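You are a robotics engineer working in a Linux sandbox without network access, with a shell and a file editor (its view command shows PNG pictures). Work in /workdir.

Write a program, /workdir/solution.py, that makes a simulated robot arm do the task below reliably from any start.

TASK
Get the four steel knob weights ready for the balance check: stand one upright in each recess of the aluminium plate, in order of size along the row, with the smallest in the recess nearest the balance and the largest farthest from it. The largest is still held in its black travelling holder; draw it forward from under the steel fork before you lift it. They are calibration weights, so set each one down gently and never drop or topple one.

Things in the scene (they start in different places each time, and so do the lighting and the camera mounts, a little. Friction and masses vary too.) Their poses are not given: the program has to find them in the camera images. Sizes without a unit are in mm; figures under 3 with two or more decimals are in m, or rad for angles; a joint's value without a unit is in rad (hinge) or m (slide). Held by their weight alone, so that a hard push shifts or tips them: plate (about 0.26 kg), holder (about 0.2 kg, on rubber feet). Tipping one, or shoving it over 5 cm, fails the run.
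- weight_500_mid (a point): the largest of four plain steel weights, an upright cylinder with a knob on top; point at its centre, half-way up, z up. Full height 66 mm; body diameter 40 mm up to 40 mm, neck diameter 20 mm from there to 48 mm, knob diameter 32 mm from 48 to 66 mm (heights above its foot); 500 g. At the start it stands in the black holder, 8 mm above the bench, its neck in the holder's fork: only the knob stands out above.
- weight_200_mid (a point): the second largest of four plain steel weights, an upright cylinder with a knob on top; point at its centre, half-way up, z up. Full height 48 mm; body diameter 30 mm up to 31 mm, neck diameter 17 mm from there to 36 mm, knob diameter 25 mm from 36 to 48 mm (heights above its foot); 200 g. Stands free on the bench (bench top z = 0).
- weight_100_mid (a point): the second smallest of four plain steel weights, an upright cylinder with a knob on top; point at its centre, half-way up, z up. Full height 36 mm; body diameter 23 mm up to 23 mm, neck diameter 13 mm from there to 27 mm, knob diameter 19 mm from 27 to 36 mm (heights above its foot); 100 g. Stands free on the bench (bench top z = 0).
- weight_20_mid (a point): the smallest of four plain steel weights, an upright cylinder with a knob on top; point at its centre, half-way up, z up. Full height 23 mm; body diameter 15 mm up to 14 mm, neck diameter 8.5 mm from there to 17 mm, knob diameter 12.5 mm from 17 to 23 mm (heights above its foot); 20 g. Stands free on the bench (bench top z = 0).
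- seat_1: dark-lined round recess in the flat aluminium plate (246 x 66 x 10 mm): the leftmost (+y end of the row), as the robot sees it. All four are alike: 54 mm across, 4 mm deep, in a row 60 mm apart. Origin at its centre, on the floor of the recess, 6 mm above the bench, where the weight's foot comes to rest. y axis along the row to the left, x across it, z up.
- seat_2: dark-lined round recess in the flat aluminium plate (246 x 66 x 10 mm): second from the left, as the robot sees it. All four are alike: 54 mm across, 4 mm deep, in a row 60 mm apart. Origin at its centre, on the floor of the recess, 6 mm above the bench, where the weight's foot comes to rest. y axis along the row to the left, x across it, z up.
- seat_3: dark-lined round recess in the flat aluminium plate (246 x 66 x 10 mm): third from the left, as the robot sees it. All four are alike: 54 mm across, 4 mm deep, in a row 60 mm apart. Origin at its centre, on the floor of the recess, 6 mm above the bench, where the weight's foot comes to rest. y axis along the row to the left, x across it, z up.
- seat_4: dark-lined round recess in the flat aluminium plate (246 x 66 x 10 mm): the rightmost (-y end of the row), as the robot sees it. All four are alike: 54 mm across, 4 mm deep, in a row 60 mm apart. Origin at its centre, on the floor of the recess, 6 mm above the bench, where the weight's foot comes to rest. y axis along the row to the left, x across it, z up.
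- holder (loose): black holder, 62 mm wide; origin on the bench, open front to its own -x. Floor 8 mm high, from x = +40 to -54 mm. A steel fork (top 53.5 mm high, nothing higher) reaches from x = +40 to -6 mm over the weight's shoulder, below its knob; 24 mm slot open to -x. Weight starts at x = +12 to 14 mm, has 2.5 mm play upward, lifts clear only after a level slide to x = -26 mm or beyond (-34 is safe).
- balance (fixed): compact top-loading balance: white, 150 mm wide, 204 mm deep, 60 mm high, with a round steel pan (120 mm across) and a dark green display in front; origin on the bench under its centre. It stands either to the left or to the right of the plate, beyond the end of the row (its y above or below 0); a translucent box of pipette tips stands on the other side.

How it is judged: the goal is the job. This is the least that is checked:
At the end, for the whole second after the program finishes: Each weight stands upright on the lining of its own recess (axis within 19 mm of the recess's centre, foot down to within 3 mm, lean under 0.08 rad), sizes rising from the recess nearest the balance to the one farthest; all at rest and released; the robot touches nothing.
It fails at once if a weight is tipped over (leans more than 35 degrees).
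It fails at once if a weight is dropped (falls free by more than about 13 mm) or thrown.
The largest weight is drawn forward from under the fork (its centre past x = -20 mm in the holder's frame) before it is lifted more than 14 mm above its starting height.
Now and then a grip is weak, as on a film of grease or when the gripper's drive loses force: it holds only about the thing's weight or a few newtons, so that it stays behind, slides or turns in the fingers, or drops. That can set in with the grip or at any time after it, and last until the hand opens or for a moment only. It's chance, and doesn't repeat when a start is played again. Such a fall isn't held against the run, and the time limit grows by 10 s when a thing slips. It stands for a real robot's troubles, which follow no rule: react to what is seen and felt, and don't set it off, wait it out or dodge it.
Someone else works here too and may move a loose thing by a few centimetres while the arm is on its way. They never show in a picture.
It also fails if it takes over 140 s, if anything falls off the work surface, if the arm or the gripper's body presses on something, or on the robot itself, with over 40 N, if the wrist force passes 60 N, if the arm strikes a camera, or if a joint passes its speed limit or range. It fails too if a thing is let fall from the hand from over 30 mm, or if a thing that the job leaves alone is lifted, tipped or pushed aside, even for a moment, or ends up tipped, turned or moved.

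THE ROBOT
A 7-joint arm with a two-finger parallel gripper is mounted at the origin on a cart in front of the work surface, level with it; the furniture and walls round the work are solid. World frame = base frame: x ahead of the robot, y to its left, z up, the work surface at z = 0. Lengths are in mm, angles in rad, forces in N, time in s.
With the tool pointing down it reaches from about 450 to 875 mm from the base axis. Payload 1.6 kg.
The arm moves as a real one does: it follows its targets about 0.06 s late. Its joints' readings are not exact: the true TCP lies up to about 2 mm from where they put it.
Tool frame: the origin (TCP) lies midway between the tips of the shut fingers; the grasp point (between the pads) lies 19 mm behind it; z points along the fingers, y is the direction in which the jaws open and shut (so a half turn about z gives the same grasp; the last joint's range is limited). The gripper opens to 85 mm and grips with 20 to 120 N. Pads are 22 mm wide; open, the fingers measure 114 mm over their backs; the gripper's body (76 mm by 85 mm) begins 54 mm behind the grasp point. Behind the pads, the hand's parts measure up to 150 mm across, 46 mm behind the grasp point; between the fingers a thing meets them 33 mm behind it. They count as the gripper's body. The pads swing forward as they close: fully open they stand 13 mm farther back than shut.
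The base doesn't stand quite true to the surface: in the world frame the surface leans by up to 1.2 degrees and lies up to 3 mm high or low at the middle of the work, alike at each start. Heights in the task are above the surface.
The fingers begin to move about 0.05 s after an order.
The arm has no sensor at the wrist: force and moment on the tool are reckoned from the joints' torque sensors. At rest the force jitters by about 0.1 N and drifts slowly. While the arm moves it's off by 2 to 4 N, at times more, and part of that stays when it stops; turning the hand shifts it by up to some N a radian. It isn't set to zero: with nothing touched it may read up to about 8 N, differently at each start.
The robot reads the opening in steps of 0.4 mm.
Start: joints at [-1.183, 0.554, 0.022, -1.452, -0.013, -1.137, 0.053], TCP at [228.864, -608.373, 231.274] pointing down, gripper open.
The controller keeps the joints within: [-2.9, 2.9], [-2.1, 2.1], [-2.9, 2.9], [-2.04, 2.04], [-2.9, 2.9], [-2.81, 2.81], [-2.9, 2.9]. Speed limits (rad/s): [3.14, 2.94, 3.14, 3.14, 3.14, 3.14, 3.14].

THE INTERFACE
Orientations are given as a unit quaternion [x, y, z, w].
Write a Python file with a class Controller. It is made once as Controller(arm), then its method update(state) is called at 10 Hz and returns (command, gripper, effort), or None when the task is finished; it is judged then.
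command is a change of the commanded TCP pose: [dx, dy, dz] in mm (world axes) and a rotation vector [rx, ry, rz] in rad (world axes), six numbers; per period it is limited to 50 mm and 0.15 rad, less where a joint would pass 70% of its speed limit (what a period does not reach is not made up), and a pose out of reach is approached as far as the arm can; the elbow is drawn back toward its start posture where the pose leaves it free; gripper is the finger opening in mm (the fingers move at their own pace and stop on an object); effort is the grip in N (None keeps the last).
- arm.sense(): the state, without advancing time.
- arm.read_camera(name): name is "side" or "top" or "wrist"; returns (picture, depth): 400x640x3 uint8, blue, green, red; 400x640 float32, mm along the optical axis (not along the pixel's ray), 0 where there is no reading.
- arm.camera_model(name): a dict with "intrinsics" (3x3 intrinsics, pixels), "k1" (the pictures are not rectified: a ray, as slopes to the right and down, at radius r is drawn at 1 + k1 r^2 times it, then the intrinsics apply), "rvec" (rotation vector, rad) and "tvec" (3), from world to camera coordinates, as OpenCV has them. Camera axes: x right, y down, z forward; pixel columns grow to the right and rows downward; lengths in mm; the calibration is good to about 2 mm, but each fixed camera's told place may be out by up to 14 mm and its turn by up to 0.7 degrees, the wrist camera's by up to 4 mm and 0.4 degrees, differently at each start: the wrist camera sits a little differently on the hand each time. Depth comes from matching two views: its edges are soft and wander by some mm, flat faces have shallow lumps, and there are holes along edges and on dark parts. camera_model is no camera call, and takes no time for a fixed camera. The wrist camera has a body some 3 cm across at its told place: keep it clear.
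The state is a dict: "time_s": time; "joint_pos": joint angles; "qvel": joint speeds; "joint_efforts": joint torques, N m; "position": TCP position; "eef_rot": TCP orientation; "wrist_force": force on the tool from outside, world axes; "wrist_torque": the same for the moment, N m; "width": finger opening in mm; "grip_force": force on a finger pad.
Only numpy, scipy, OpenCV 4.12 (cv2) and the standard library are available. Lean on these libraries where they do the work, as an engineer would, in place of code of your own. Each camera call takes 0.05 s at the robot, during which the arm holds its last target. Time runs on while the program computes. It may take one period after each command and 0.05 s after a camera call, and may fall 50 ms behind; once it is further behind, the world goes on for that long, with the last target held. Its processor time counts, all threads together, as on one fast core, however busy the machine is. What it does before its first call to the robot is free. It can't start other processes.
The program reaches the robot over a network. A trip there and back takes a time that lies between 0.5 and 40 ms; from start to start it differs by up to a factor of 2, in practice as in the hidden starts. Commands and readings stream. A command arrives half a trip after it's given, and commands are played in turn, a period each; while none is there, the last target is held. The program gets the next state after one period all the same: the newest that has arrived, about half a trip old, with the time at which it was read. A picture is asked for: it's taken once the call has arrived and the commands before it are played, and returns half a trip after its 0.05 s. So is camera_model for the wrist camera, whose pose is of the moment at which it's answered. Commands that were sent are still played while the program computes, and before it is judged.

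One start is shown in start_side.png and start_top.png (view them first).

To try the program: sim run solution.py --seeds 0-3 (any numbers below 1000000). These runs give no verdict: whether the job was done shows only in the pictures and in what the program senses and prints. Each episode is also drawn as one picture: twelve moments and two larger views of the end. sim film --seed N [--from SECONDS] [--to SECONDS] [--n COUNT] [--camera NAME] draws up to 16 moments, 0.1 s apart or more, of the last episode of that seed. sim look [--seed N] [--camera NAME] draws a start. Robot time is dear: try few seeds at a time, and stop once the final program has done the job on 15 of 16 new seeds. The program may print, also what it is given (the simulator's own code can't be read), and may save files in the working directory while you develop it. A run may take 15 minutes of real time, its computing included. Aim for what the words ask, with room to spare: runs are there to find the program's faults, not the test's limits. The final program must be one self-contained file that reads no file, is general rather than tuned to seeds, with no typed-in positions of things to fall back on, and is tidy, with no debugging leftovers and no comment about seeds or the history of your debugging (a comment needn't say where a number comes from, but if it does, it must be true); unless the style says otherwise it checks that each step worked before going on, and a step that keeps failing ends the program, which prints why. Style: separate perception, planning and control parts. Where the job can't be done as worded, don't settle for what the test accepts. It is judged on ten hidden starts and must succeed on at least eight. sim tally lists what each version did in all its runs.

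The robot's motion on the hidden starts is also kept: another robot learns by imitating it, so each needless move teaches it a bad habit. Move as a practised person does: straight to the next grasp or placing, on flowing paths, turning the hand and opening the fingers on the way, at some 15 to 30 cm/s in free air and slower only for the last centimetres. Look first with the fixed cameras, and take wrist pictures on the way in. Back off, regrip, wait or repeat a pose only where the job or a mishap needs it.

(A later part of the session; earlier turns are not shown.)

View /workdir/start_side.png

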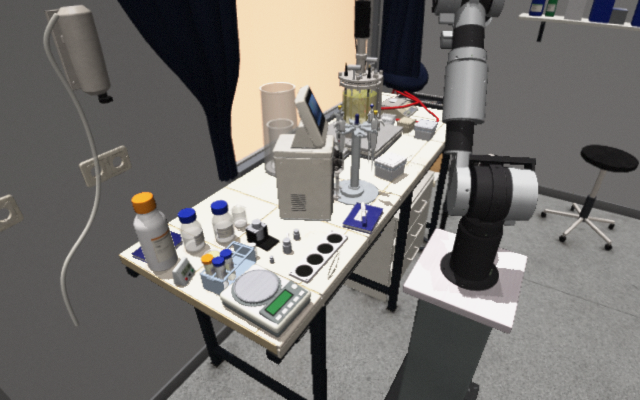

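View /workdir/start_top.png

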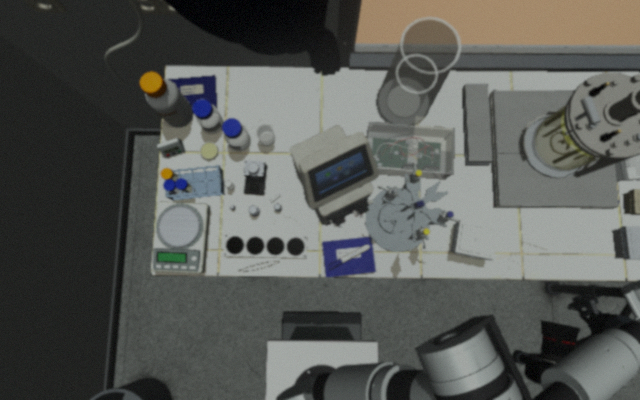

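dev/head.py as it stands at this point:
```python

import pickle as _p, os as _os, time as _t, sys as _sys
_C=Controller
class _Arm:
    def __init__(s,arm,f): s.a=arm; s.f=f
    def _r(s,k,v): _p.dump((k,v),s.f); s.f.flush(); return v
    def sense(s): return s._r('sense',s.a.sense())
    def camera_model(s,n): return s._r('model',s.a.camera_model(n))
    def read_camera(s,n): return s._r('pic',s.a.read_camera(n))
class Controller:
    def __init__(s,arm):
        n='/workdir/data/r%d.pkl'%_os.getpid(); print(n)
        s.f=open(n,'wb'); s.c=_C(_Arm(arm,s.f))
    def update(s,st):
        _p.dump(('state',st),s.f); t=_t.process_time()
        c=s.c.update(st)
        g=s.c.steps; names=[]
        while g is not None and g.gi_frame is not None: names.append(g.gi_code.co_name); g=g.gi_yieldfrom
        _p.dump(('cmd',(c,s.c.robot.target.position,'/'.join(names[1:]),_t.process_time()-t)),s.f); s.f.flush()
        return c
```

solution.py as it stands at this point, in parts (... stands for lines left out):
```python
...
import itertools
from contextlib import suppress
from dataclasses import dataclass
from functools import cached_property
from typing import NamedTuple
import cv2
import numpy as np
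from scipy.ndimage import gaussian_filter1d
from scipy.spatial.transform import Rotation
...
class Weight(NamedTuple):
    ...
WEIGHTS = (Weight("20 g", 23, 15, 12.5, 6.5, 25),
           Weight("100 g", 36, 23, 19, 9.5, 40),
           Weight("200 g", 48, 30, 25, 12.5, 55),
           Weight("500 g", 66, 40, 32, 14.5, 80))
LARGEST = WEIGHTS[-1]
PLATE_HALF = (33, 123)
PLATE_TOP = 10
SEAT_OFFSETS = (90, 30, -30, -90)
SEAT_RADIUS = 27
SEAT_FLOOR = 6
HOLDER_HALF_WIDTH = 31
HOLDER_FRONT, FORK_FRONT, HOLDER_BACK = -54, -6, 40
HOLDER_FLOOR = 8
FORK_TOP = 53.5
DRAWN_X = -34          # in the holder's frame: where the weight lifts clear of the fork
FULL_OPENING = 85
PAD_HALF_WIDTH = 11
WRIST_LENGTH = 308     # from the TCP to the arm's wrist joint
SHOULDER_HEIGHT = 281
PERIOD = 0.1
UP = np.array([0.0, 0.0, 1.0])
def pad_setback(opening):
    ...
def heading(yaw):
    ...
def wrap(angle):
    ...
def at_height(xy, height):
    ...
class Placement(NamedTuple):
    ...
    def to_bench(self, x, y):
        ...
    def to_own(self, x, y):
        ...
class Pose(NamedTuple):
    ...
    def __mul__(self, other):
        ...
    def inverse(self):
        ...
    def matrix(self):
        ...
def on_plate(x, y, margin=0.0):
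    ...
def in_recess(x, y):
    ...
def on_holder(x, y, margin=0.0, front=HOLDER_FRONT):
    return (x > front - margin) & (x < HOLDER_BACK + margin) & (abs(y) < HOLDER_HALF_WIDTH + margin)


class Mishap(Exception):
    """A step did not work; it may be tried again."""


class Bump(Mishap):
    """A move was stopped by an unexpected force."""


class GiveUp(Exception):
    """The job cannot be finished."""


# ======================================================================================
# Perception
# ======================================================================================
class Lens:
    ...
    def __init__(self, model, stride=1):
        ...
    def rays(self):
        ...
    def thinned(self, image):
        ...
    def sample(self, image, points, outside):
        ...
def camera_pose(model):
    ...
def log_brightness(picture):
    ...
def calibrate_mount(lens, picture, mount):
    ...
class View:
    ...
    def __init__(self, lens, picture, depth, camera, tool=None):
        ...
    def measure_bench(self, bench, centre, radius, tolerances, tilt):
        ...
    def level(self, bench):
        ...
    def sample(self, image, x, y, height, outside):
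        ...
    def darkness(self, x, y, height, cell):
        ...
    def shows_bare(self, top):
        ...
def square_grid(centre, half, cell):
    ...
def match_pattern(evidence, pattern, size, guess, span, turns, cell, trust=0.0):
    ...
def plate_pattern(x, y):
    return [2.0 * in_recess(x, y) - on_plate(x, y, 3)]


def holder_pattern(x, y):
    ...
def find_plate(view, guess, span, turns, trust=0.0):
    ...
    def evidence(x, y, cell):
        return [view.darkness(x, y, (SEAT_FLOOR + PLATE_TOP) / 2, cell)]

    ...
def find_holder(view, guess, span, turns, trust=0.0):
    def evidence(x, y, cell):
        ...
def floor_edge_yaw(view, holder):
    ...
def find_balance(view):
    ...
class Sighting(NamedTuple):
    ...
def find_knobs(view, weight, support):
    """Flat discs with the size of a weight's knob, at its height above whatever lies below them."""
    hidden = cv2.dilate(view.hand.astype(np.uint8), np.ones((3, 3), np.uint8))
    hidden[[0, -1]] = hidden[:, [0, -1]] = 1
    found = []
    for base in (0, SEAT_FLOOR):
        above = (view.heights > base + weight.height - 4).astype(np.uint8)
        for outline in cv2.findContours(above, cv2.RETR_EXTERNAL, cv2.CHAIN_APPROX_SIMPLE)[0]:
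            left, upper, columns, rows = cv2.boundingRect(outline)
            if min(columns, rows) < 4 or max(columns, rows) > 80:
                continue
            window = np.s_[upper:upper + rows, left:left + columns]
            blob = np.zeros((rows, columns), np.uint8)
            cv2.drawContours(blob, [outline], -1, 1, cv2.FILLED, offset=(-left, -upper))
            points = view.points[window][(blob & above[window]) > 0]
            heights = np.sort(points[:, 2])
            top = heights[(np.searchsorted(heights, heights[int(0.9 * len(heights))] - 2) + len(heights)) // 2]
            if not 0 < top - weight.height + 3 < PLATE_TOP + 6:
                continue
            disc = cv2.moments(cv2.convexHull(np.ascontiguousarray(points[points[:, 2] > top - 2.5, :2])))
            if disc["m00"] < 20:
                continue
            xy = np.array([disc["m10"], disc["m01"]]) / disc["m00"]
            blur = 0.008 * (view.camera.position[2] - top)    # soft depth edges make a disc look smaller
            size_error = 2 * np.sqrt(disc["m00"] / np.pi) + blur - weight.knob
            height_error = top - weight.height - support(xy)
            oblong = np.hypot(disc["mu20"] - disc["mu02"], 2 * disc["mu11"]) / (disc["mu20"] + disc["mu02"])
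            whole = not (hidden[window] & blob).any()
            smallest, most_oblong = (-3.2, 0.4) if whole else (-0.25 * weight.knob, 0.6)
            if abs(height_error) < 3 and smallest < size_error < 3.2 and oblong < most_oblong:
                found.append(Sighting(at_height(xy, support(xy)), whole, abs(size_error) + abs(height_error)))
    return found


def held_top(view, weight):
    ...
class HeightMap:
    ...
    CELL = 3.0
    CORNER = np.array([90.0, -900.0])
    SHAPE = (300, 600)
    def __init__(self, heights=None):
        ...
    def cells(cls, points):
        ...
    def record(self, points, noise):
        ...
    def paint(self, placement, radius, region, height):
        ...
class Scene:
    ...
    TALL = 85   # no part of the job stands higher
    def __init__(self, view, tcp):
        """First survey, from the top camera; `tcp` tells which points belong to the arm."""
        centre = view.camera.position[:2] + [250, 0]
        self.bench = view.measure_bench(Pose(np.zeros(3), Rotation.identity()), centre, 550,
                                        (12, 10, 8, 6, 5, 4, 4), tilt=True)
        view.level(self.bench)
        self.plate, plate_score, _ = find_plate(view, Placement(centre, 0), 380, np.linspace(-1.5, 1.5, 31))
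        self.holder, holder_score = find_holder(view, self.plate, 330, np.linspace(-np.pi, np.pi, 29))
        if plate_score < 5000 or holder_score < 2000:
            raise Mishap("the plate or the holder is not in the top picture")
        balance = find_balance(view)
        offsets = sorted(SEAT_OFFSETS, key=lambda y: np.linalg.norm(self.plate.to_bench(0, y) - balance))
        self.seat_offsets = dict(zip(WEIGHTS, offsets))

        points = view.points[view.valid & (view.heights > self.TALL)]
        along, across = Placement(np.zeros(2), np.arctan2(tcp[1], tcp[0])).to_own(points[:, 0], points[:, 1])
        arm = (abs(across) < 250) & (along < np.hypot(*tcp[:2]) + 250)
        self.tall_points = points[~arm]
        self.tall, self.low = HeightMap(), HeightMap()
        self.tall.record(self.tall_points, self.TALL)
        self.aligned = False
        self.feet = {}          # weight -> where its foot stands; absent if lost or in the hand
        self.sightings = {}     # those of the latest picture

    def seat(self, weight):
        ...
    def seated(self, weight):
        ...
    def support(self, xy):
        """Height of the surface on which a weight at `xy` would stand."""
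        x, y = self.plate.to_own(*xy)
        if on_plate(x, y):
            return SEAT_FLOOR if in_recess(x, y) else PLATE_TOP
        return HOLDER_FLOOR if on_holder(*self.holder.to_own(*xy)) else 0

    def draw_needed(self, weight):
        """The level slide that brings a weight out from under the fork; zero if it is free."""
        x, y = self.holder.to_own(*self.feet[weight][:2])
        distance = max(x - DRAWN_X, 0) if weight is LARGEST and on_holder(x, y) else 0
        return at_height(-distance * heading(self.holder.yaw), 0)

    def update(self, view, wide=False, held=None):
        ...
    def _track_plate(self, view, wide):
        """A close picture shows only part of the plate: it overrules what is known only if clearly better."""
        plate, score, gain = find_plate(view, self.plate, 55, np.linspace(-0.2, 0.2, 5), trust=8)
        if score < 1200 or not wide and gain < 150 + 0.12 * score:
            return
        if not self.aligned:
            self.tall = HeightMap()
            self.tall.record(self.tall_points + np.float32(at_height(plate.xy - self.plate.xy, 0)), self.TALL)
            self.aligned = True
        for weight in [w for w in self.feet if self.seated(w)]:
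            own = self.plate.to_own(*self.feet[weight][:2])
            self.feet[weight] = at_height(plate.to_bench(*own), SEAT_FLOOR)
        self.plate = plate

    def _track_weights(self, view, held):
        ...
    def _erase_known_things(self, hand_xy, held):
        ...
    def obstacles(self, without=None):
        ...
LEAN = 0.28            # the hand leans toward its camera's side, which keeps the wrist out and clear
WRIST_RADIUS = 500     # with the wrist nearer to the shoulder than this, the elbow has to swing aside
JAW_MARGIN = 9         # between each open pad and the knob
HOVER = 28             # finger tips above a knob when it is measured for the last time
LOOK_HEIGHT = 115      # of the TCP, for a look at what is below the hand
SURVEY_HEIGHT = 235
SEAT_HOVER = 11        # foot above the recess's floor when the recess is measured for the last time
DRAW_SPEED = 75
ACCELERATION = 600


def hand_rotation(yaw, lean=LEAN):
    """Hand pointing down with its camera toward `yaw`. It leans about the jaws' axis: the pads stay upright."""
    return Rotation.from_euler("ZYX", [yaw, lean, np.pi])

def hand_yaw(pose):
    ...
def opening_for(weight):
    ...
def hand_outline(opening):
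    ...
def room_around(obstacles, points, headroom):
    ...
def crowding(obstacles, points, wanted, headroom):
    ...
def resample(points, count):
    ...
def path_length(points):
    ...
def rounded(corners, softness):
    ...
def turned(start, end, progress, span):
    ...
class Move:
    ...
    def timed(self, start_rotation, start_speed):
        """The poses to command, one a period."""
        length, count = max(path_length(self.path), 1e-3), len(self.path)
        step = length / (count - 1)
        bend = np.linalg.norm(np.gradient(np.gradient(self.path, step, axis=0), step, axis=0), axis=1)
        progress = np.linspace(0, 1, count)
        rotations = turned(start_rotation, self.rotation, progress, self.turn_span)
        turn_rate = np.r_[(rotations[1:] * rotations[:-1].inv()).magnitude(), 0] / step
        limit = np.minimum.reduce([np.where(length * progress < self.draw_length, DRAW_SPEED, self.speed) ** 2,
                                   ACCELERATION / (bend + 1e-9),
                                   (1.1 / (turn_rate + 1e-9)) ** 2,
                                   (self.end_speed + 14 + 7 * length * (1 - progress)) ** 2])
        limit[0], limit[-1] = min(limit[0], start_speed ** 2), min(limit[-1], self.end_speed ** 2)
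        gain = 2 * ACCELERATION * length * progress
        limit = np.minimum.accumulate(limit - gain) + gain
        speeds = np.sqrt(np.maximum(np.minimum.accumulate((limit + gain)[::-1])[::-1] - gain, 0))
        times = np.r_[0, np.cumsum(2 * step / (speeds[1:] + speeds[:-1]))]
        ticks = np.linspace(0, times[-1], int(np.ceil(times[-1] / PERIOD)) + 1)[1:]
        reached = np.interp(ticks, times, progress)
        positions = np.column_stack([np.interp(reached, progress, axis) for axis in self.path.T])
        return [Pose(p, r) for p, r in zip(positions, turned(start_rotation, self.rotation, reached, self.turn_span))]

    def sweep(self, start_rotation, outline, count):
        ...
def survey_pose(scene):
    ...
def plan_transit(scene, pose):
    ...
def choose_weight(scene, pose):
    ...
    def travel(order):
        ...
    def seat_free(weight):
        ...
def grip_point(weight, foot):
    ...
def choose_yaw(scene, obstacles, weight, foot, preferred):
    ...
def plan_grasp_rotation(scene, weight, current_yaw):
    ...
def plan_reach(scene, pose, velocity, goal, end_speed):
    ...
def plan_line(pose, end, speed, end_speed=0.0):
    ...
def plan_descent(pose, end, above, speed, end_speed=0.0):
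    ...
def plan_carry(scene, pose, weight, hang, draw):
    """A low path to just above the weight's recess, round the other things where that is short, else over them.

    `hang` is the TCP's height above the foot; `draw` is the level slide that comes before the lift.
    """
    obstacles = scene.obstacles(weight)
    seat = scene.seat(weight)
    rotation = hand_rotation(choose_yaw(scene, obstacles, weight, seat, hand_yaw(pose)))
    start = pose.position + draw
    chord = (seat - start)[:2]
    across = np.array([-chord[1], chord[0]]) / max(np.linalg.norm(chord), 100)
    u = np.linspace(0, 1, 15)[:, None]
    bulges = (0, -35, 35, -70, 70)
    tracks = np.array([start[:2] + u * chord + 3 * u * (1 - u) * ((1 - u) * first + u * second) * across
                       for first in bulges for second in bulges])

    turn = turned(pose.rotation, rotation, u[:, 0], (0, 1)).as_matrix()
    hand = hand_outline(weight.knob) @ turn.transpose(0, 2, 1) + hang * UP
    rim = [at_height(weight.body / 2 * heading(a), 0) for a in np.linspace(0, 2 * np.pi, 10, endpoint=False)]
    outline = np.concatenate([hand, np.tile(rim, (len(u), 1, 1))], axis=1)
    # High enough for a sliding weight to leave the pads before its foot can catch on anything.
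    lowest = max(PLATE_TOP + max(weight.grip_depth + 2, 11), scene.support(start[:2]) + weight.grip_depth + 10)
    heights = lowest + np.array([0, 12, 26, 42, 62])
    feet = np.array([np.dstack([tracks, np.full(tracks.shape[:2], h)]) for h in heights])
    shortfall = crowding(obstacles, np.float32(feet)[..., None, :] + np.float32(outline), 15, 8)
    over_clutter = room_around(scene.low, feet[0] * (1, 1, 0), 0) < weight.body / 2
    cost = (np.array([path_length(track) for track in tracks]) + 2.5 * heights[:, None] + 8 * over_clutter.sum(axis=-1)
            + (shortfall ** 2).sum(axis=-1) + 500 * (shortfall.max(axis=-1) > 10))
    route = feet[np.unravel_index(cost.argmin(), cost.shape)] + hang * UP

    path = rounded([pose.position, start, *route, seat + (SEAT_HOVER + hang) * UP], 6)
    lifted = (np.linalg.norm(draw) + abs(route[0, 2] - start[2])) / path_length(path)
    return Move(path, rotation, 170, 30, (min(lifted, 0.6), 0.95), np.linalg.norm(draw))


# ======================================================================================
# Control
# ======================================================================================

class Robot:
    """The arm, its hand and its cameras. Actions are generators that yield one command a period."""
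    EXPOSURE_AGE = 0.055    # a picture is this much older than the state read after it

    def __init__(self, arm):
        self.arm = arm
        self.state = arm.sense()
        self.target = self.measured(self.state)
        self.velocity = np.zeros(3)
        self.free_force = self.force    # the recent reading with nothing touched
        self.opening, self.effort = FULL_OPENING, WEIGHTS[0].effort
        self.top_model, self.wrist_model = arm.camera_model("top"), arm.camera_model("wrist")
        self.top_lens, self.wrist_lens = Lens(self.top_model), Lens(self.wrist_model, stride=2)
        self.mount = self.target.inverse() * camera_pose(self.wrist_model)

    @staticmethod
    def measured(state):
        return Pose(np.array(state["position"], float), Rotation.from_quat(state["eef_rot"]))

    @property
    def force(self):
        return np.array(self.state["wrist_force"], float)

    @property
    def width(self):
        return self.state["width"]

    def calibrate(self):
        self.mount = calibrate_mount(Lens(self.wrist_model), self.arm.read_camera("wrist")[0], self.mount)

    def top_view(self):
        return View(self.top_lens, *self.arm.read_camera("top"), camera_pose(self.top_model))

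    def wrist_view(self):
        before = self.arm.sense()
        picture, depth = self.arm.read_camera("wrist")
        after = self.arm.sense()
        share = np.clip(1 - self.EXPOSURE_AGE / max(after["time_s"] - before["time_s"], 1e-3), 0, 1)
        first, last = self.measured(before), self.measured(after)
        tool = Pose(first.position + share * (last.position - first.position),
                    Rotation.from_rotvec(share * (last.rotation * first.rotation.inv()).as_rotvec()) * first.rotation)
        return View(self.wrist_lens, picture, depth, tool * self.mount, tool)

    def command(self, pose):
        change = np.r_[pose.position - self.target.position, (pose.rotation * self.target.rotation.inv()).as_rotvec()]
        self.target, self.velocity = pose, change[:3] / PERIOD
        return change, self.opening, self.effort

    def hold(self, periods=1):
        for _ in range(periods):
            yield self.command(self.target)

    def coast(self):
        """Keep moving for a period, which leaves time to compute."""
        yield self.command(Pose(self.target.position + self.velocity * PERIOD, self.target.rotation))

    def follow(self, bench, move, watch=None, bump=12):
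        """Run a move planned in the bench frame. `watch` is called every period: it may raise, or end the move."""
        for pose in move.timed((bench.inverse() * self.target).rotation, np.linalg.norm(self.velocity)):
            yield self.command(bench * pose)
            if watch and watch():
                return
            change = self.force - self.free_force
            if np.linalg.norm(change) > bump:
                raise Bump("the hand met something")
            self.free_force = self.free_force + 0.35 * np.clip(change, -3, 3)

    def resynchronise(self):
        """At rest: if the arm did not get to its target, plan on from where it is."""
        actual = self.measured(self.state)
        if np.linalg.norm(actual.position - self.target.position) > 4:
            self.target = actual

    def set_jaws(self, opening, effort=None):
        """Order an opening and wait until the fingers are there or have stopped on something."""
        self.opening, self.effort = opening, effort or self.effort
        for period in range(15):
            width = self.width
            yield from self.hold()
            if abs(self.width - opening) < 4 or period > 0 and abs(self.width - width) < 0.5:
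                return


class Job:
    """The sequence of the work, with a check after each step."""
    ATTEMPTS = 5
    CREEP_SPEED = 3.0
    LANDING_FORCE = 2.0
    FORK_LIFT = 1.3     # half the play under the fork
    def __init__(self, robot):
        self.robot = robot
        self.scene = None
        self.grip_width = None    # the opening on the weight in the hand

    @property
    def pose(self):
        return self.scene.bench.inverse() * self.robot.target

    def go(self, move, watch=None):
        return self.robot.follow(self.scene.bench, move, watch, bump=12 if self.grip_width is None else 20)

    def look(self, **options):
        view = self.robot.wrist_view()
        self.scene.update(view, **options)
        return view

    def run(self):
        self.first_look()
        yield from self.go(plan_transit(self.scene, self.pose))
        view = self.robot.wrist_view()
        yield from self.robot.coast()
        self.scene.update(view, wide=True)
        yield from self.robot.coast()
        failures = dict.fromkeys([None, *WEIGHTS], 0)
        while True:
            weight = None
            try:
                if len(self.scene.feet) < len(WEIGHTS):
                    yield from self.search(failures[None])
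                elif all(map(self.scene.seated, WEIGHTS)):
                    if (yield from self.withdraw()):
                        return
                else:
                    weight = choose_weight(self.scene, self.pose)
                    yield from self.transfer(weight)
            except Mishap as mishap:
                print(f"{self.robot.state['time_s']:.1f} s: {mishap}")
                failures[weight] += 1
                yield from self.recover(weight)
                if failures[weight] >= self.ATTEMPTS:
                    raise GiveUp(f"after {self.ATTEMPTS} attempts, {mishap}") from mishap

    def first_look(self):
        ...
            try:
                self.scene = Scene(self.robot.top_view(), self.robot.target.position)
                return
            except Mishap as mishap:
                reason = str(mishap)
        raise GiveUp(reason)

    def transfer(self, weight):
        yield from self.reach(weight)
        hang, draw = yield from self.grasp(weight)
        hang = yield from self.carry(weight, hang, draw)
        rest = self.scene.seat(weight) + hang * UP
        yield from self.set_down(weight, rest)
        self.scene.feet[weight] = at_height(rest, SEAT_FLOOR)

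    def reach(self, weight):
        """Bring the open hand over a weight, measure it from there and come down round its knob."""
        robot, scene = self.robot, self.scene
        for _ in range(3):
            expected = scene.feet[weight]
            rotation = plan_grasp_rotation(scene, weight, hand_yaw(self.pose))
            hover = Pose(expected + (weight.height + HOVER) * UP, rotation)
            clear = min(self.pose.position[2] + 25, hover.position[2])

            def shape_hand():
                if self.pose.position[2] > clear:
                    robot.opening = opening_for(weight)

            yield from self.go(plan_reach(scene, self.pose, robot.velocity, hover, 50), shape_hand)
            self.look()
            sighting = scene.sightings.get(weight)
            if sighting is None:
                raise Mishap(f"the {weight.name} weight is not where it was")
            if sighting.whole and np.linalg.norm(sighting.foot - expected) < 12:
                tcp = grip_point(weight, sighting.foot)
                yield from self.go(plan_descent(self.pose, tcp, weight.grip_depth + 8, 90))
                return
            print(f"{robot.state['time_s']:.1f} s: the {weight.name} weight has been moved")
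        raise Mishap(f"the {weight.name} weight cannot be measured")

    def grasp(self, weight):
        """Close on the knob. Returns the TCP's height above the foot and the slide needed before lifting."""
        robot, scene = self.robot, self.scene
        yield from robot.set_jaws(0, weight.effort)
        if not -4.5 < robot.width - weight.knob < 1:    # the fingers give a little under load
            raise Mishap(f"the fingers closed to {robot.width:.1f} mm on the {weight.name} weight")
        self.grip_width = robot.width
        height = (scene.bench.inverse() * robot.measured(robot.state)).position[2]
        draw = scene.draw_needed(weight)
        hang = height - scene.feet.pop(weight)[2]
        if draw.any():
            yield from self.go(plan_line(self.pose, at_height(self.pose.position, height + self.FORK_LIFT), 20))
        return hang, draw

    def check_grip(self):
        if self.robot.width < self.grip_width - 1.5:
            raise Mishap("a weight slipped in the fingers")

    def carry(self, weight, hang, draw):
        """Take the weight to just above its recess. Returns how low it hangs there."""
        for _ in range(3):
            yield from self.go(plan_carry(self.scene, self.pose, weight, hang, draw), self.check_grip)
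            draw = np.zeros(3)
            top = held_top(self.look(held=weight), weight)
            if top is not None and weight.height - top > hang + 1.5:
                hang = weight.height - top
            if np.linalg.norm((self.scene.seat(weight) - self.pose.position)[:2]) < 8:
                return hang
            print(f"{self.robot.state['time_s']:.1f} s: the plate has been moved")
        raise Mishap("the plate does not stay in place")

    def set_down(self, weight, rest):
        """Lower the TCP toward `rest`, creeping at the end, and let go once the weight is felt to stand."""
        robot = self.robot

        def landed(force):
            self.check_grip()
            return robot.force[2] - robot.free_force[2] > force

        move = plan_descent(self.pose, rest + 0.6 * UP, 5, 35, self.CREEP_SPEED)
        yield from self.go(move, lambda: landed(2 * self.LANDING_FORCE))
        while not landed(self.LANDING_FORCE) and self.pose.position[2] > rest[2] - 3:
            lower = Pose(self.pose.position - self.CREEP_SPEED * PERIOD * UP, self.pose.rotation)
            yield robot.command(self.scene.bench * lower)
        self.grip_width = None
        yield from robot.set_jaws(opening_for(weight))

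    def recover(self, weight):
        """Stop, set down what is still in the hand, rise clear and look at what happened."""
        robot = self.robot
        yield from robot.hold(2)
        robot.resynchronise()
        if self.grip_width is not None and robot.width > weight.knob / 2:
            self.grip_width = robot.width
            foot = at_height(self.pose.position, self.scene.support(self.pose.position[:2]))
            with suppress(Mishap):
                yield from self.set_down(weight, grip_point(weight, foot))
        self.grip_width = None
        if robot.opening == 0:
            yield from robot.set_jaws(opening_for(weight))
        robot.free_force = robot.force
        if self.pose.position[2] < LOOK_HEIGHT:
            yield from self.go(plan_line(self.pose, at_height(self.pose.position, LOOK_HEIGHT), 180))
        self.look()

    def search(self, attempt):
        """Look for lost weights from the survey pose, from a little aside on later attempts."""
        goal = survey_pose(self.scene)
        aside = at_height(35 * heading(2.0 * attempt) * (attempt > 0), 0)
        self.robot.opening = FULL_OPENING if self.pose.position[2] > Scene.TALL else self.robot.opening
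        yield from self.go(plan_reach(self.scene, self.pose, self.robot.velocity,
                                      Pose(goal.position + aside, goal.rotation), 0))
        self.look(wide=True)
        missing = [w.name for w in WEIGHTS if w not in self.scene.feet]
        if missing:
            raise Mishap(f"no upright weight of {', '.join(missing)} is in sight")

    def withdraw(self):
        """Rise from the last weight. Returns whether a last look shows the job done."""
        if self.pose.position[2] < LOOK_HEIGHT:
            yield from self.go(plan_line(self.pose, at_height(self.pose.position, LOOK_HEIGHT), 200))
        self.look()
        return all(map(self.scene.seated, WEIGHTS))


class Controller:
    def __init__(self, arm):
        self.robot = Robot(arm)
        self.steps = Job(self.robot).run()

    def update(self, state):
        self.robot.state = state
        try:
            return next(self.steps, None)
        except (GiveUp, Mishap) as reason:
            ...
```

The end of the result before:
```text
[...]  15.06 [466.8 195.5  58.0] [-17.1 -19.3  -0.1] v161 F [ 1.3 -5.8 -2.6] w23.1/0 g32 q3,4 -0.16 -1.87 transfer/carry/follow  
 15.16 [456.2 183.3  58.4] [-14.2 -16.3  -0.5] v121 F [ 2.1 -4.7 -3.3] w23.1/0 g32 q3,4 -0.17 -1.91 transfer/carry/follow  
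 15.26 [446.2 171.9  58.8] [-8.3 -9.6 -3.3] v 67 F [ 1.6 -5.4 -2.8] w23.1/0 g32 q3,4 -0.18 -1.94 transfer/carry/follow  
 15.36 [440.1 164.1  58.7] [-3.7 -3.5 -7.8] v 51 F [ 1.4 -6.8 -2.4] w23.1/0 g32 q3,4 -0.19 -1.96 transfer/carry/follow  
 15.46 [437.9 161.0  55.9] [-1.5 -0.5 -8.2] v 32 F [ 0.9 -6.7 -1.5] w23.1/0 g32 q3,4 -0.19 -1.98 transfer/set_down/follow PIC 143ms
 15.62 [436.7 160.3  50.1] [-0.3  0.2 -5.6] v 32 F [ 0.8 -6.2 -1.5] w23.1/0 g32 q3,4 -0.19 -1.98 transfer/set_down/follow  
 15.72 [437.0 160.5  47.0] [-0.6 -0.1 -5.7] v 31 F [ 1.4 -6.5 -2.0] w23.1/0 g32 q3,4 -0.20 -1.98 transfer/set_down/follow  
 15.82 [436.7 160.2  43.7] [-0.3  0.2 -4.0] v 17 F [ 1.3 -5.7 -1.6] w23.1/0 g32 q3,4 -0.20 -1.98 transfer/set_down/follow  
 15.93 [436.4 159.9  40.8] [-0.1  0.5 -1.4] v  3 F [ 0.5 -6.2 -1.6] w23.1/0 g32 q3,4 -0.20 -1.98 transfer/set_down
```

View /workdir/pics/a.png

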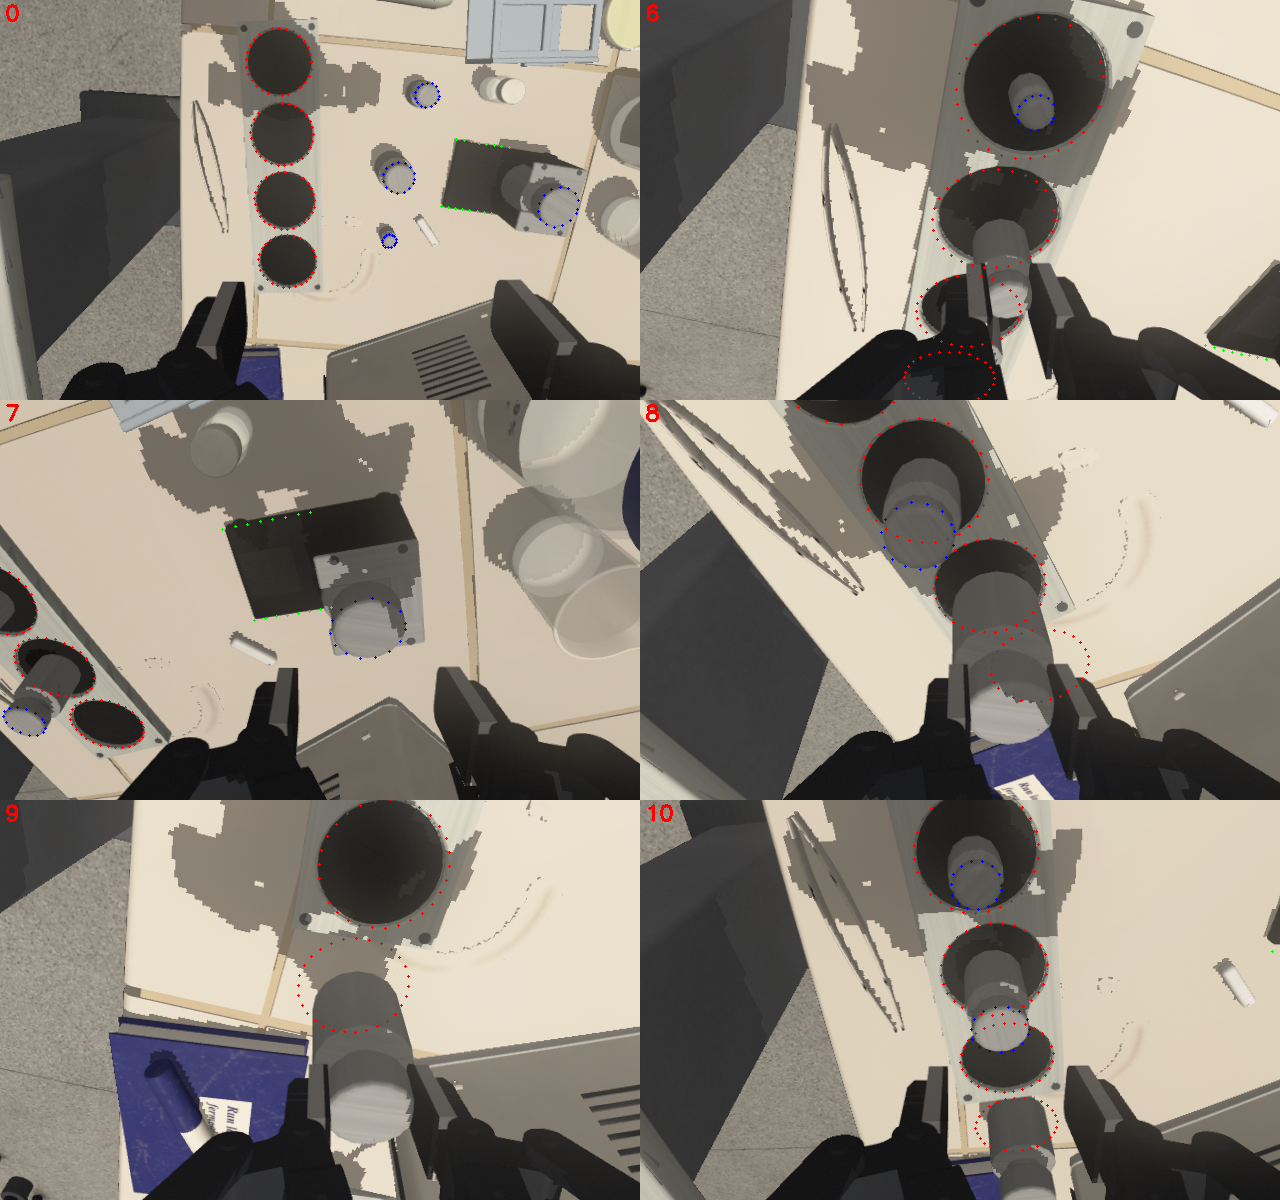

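```bash
cd /workdir; python3 - <<'E'
s=open('solution.py').read()
def rep(a,b):
    global s
    assert s.count(a)==1,(s.count(a),a)
    s=s.replace(a,b)
def between(a,b,new):
    global s
    i=s.index(a);j=s.index(b,i);s=s[:i]+new+s[j:]
rep("    return [2.0 * in_recess(x, y) - on_plate(x, y, 3)]","    recess = in_recess(x, y)\n    return [recess, on_plate(x, y, 3) & ~recess, on_plate(x, y) & ~recess]")
rep('''        return [view.darkness(x, y, (SEAT_FLOOR + PLATE_TOP) / 2, cell)]
''','''        dark = view.darkness(x, y, (SEAT_FLOOR + PLATE_TOP) / 2, cell)
        raised = np.clip(view.sample(view.heights, x, y, PLATE_TOP, -99) / 3 - 1.5, -1, 1) * (dark != 0)
        return [dark, 0.5 * raised - np.maximum(dark, 0)]
''')
rep("return [recess, on_plate(x, y, 3) & ~recess, on_plate(x, y) & ~recess]","return [recess, on_plate(x, y) & ~recess]")
rep("find_plate(view, self.plate, 55, np.linspace(-0.2, 0.2, 5), trust=8)","find_plate(view, self.plate, 65 if wide else 40, np.linspace(-0.2, 0.2, 5), trust=8)")
rep("if score < 1200 or not wide and gain < 150 + 0.12 * score:","if score < 800 or not wide and gain < 200 + 0.15 * score:")
rep("plate_score < 5000","plate_score < 3500")
rep('''            smallest, most_oblong = (-3.2, 0.4) if whole else (-0.25 * weight.knob, 0.6)
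            if abs(height_error) < 3 and smallest < size_error < 3.2 and oblong < most_oblong:''','''            slack = 2 + 0.7 * blur
            smallest, most_oblong = (-slack, 0.5) if whole else (-max(0.22 * weight.knob, slack), 0.6)
            if abs(height_error) < 3 and smallest < size_error < slack and oblong < most_oblong:''')
rep('''    def draw_needed(''','''    def can_stand(self, weight, xy):
        """Whether there is level, free ground for a weight at `xy`."""
        rim = [heading(angle) * weight.body / 2 for angle in np.linspace(0, 2 * np.pi, 12, endpoint=False)]
        ground = self.support(xy)
        return (all(self.support(xy + 1.2 * r) <= ground == self.support(xy + 0.6 * r) for r in rim)
                and not self.low.heights[self.low.cells(xy + np.array(rim) * [[[1.2]], [[0.5]]])].any()
                and all(np.linalg.norm(foot[:2] - xy) > (weight.body + other.body) / 2 + 10
                        for other, foot in self.feet.items()))

    def draw_needed(''')
rep("(1.1 / (turn_rate + 1e-9)) ** 2,\n                                   (self.end_speed + 14 + 7 * length * (1 - progress)) ** 2])","(TURN_RATE / (turn_rate + 1e-9)) ** 2,\n                                   (arrival + 7 * length * (1 - progress)) ** 2])")
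rep("        limit = np.minimum.reduce(","        arrival = self.end_speed + 4 if self.end_speed else 14    # the arm overshoots an abrupt stop\n        limit = np.minimum.reduce(")
rep("ACCELERATION = 600","TURN_RATE = 1.25\nACCELERATION = 600")
rep('''class GiveUp(Exception):''','''class GiveUp(Exception):''')
rep('''class Bump(Mishap):
    """A move was stopped by an unexpected force."""


''','''class WeakGrip(Mishap):
    """The grip has lost its force while the weight is still between the pads."""


''')
rep('raise Bump("the hand','raise Mishap("the hand')
rep("        self.grip_width = None    # the opening on the weight in the hand\n","        self.held = None    # the weight in the hand\n        self.hang = 0.0     # how far its foot is below the TCP\n")
rep("bump=12 if self.grip_width is None else 20)","bump=20 if self.held else 12)")
rep('''    def look(self, **options):
        view = self.robot.wrist_view()
        self.scene.update(view, **options)
        return view
''','''    def report(self, event):
        print(f"{self.robot.state['time_s']:.1f} s: {event}")

    def look(self, wide=False):
        """Take a wrist picture; it also shows whether a held weight has slid down."""
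        view = self.robot.wrist_view()
        self.scene.update(view, wide, self.held)
        top = held_top(view, self.held) if self.held else None
        if top is not None and self.held.height - top > self.hang + 1.5:
            self.hang = self.held.height - top
''')
rep('''print(f"{self.robot.state['time_s']:.1f} s: {mishap}")''','self.report(mishap)')
rep('''print(f"{robot.state['time_s']:.1f} s: the {weight.name} weight has been moved")''','self.report(f"the {weight.name} weight has been moved")')
between("    def transfer(","    def reach(",'''    def transfer(self, weight):
        yield from self.reach(weight)
        for _ in range(3):
            try:
                draw = yield from self.grasp(weight)
                yield from self.carry(draw)
            except WeakGrip as mishap:
                self.report(mishap)
                yield from self.set_down_here()
                yield from self.go(plan_line(self.pose, grip_point(weight, self.scene.feet[weight]), 30))
            else:
                yield from self.set_down(self.scene.seat(weight))
                return
        raise Mishap(f"the grip on the {weight.name} weight stays weak")

''')
between("    def grasp(","    def search(",'''    def grasp(self, weight):
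        """Close on the knob. Returns the slide needed before lifting."""
        robot, scene = self.robot, self.scene
        yield from robot.set_jaws(0, weight.effort)
        if not -self.FINGER_GIVE < robot.width - weight.knob < 1:
            raise Mishap(f"the fingers closed to {robot.width:.1f} mm on the {weight.name} weight")
        height = (scene.bench.inverse() * robot.measured(robot.state)).position[2]
        draw = scene.draw_needed(weight)
        self.held, self.hang = weight, height - scene.feet.pop(weight)[2]
        self.check_grip()
        if draw.any():
            yield from self.go(plan_line(self.pose, at_height(self.pose.position, height + self.FORK_LIFT), 20))
        return draw

    def check_held(self):
        if self.robot.width < self.held.knob - self.FINGER_GIVE:
            weight, self.held = self.held, None
            raise Mishap(f"the {weight.name} weight slipped from the fingers")

    def check_grip(self):
        """A weak grip is answered at the first place where the weight can be set down."""
        self.check_held()
        if self.robot.state["grip_force"] < 0.35 * self.held.effort \\
                and self.scene.can_stand(self.held, self.pose.position[:2]):
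            raise WeakGrip(f"the grip on the {self.held.name} weight has gone weak")

    def carry(self, draw):
        """Take the held weight to just above its recess."""
        for _ in range(3):
            yield from self.go(plan_carry(self.scene, self.pose, self.held, self.hang, draw), self.check_grip)
            draw = np.zeros(3)
            self.look()
            if np.linalg.norm((self.scene.seat(self.held) - self.pose.position)[:2]) < 8:
                return
            self.report("the plate has been moved")
        raise Mishap("the plate does not stay in place")

    def set_down(self, foot, speed=30):
        """Lower the held weight onto `foot`, creeping at the end, and let go once it is felt to stand."""
        robot, weight = self.robot, self.held
        rest = foot + self.hang * UP

        def landed(force):
            self.check_held()
            return robot.force[2] - robot.free_force[2] > force

        if self.pose.position[2] > rest[2] + 1.5:
            move = plan_descent(self.pose, rest + 0.8 * UP, 5, speed, self.CREEP_SPEED)
            yield from self.go(move, lambda: landed(2 * self.LANDING_FORCE))
        while not landed(self.LANDING_FORCE) and self.pose.position[2] > rest[2] - 2.2:
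            yield robot.shift(-self.CREEP_SPEED * PERIOD * UP)
        self.held, self.scene.feet[weight] = None, foot
        robot.opening = opening_for(weight)
        yield robot.shift(max(robot.state["position"][2] - robot.target.position[2] - 0.5, 0) * UP)
        yield from robot.set_jaws(opening_for(weight))

    def set_down_here(self):
        """After a mishap: stop, see how the weight hangs, and stand it on the ground below."""
        yield from self.robot.hold(2)
        self.check_held()
        self.look()
        xy = self.pose.position[:2]
        yield from self.set_down(at_height(xy, self.scene.support(xy)), speed=20)

    def recover(self, weight):
        """Stop, put down what is still in the hand, rise clear and look at what happened."""
        robot = self.robot
        yield from robot.hold()
        robot.resynchronise()
        if self.held and not self.scene.can_stand(self.held, self.pose.position[:2]):
            robot.free_force = robot.force
            yield from self.go(plan_line(self.pose, self.pose.position + 15 * UP, 50))
            with suppress(Mishap):
                yield from self.carry(np.zeros(3))
        if self.held:
            if not self.scene.can_stand(self.held, self.pose.position[:2]):
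                raise GiveUp(f"there is no safe place to put down the {self.held.name} weight")
            with suppress(Mishap):
                yield from self.set_down_here()
        if self.held:
            raise GiveUp(f"the {self.held.name} weight cannot be put down")
        if robot.opening == 0:
            robot.opening = opening_for(weight)
            yield from robot.hold()
        robot.free_force = robot.force
        if self.pose.position[2] < LOOK_HEIGHT:
            yield from self.go(plan_line(self.pose, at_height(self.pose.position, LOOK_HEIGHT), 180))
        self.look()

''')
rep("    FORK_LIFT = 1.3 ","    FINGER_GIVE = 5.0   # under load the opening reads less than the knob, by up to this\n    FORK_LIFT = 1.3 ")
between("    def coast(","    def follow(",'''    def shift(self, offset):
        return self.command(Pose(self.target.position + offset, self.target.rotation))

    def coast(self):
        """Keep moving for a period, which leaves time to compute."""
        yield self.shift(self.velocity * PERIOD)

''')
rep("if abs(self.width - opening) < 4 or period > 0 and","if opening > 0 and self.width > opening - 5 or period > 0 and")
open('solution.py','w').write(s)
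s=open('dev/head.py').read()
s=s.replace("def read_camera(s,n): return s._r('pic',s.a.read_camera(n))","def read_camera(s,n):\n        v=s.a.read_camera(n)\n        return s._r('pic',v) if s.f.tell()<55e6 else v")
open('dev/head.py','w').write(s)
E
cd dev; for n in 1833 1868 1834 1836 1839 1878 1713; do python3 replay.py $n | head -30| grep -o 'plate .*holder' | uniq -c | tr '\n' ' '; echo; done
```

```text
     12 plate [426.0 194.2] 0.120 holder       2 plate [426.0 196.2] 0.120 holder 
     14 plate [437.0 189.4] -0.040 holder 
      8 plate [418.7 169.5] -0.080 holder       2 plate [415.7 171.5] -0.080 holder 
     10 plate [410.9 166.4] 0.040 holder 
      4 plate [439.8 176.1] -0.080 holder       3 plate [442.8 178.1] -0.100 holder       1 plate [439.8 175.1] -0.080 holder       2 plate [439.8 180.1] -0.080 holder 
     10 plate [426.3 170.8] -0.020 holder 
      2 plate [428.2 167.0] -0.100 holder       9 plate [431.2 169.0] -0.120 holder
```

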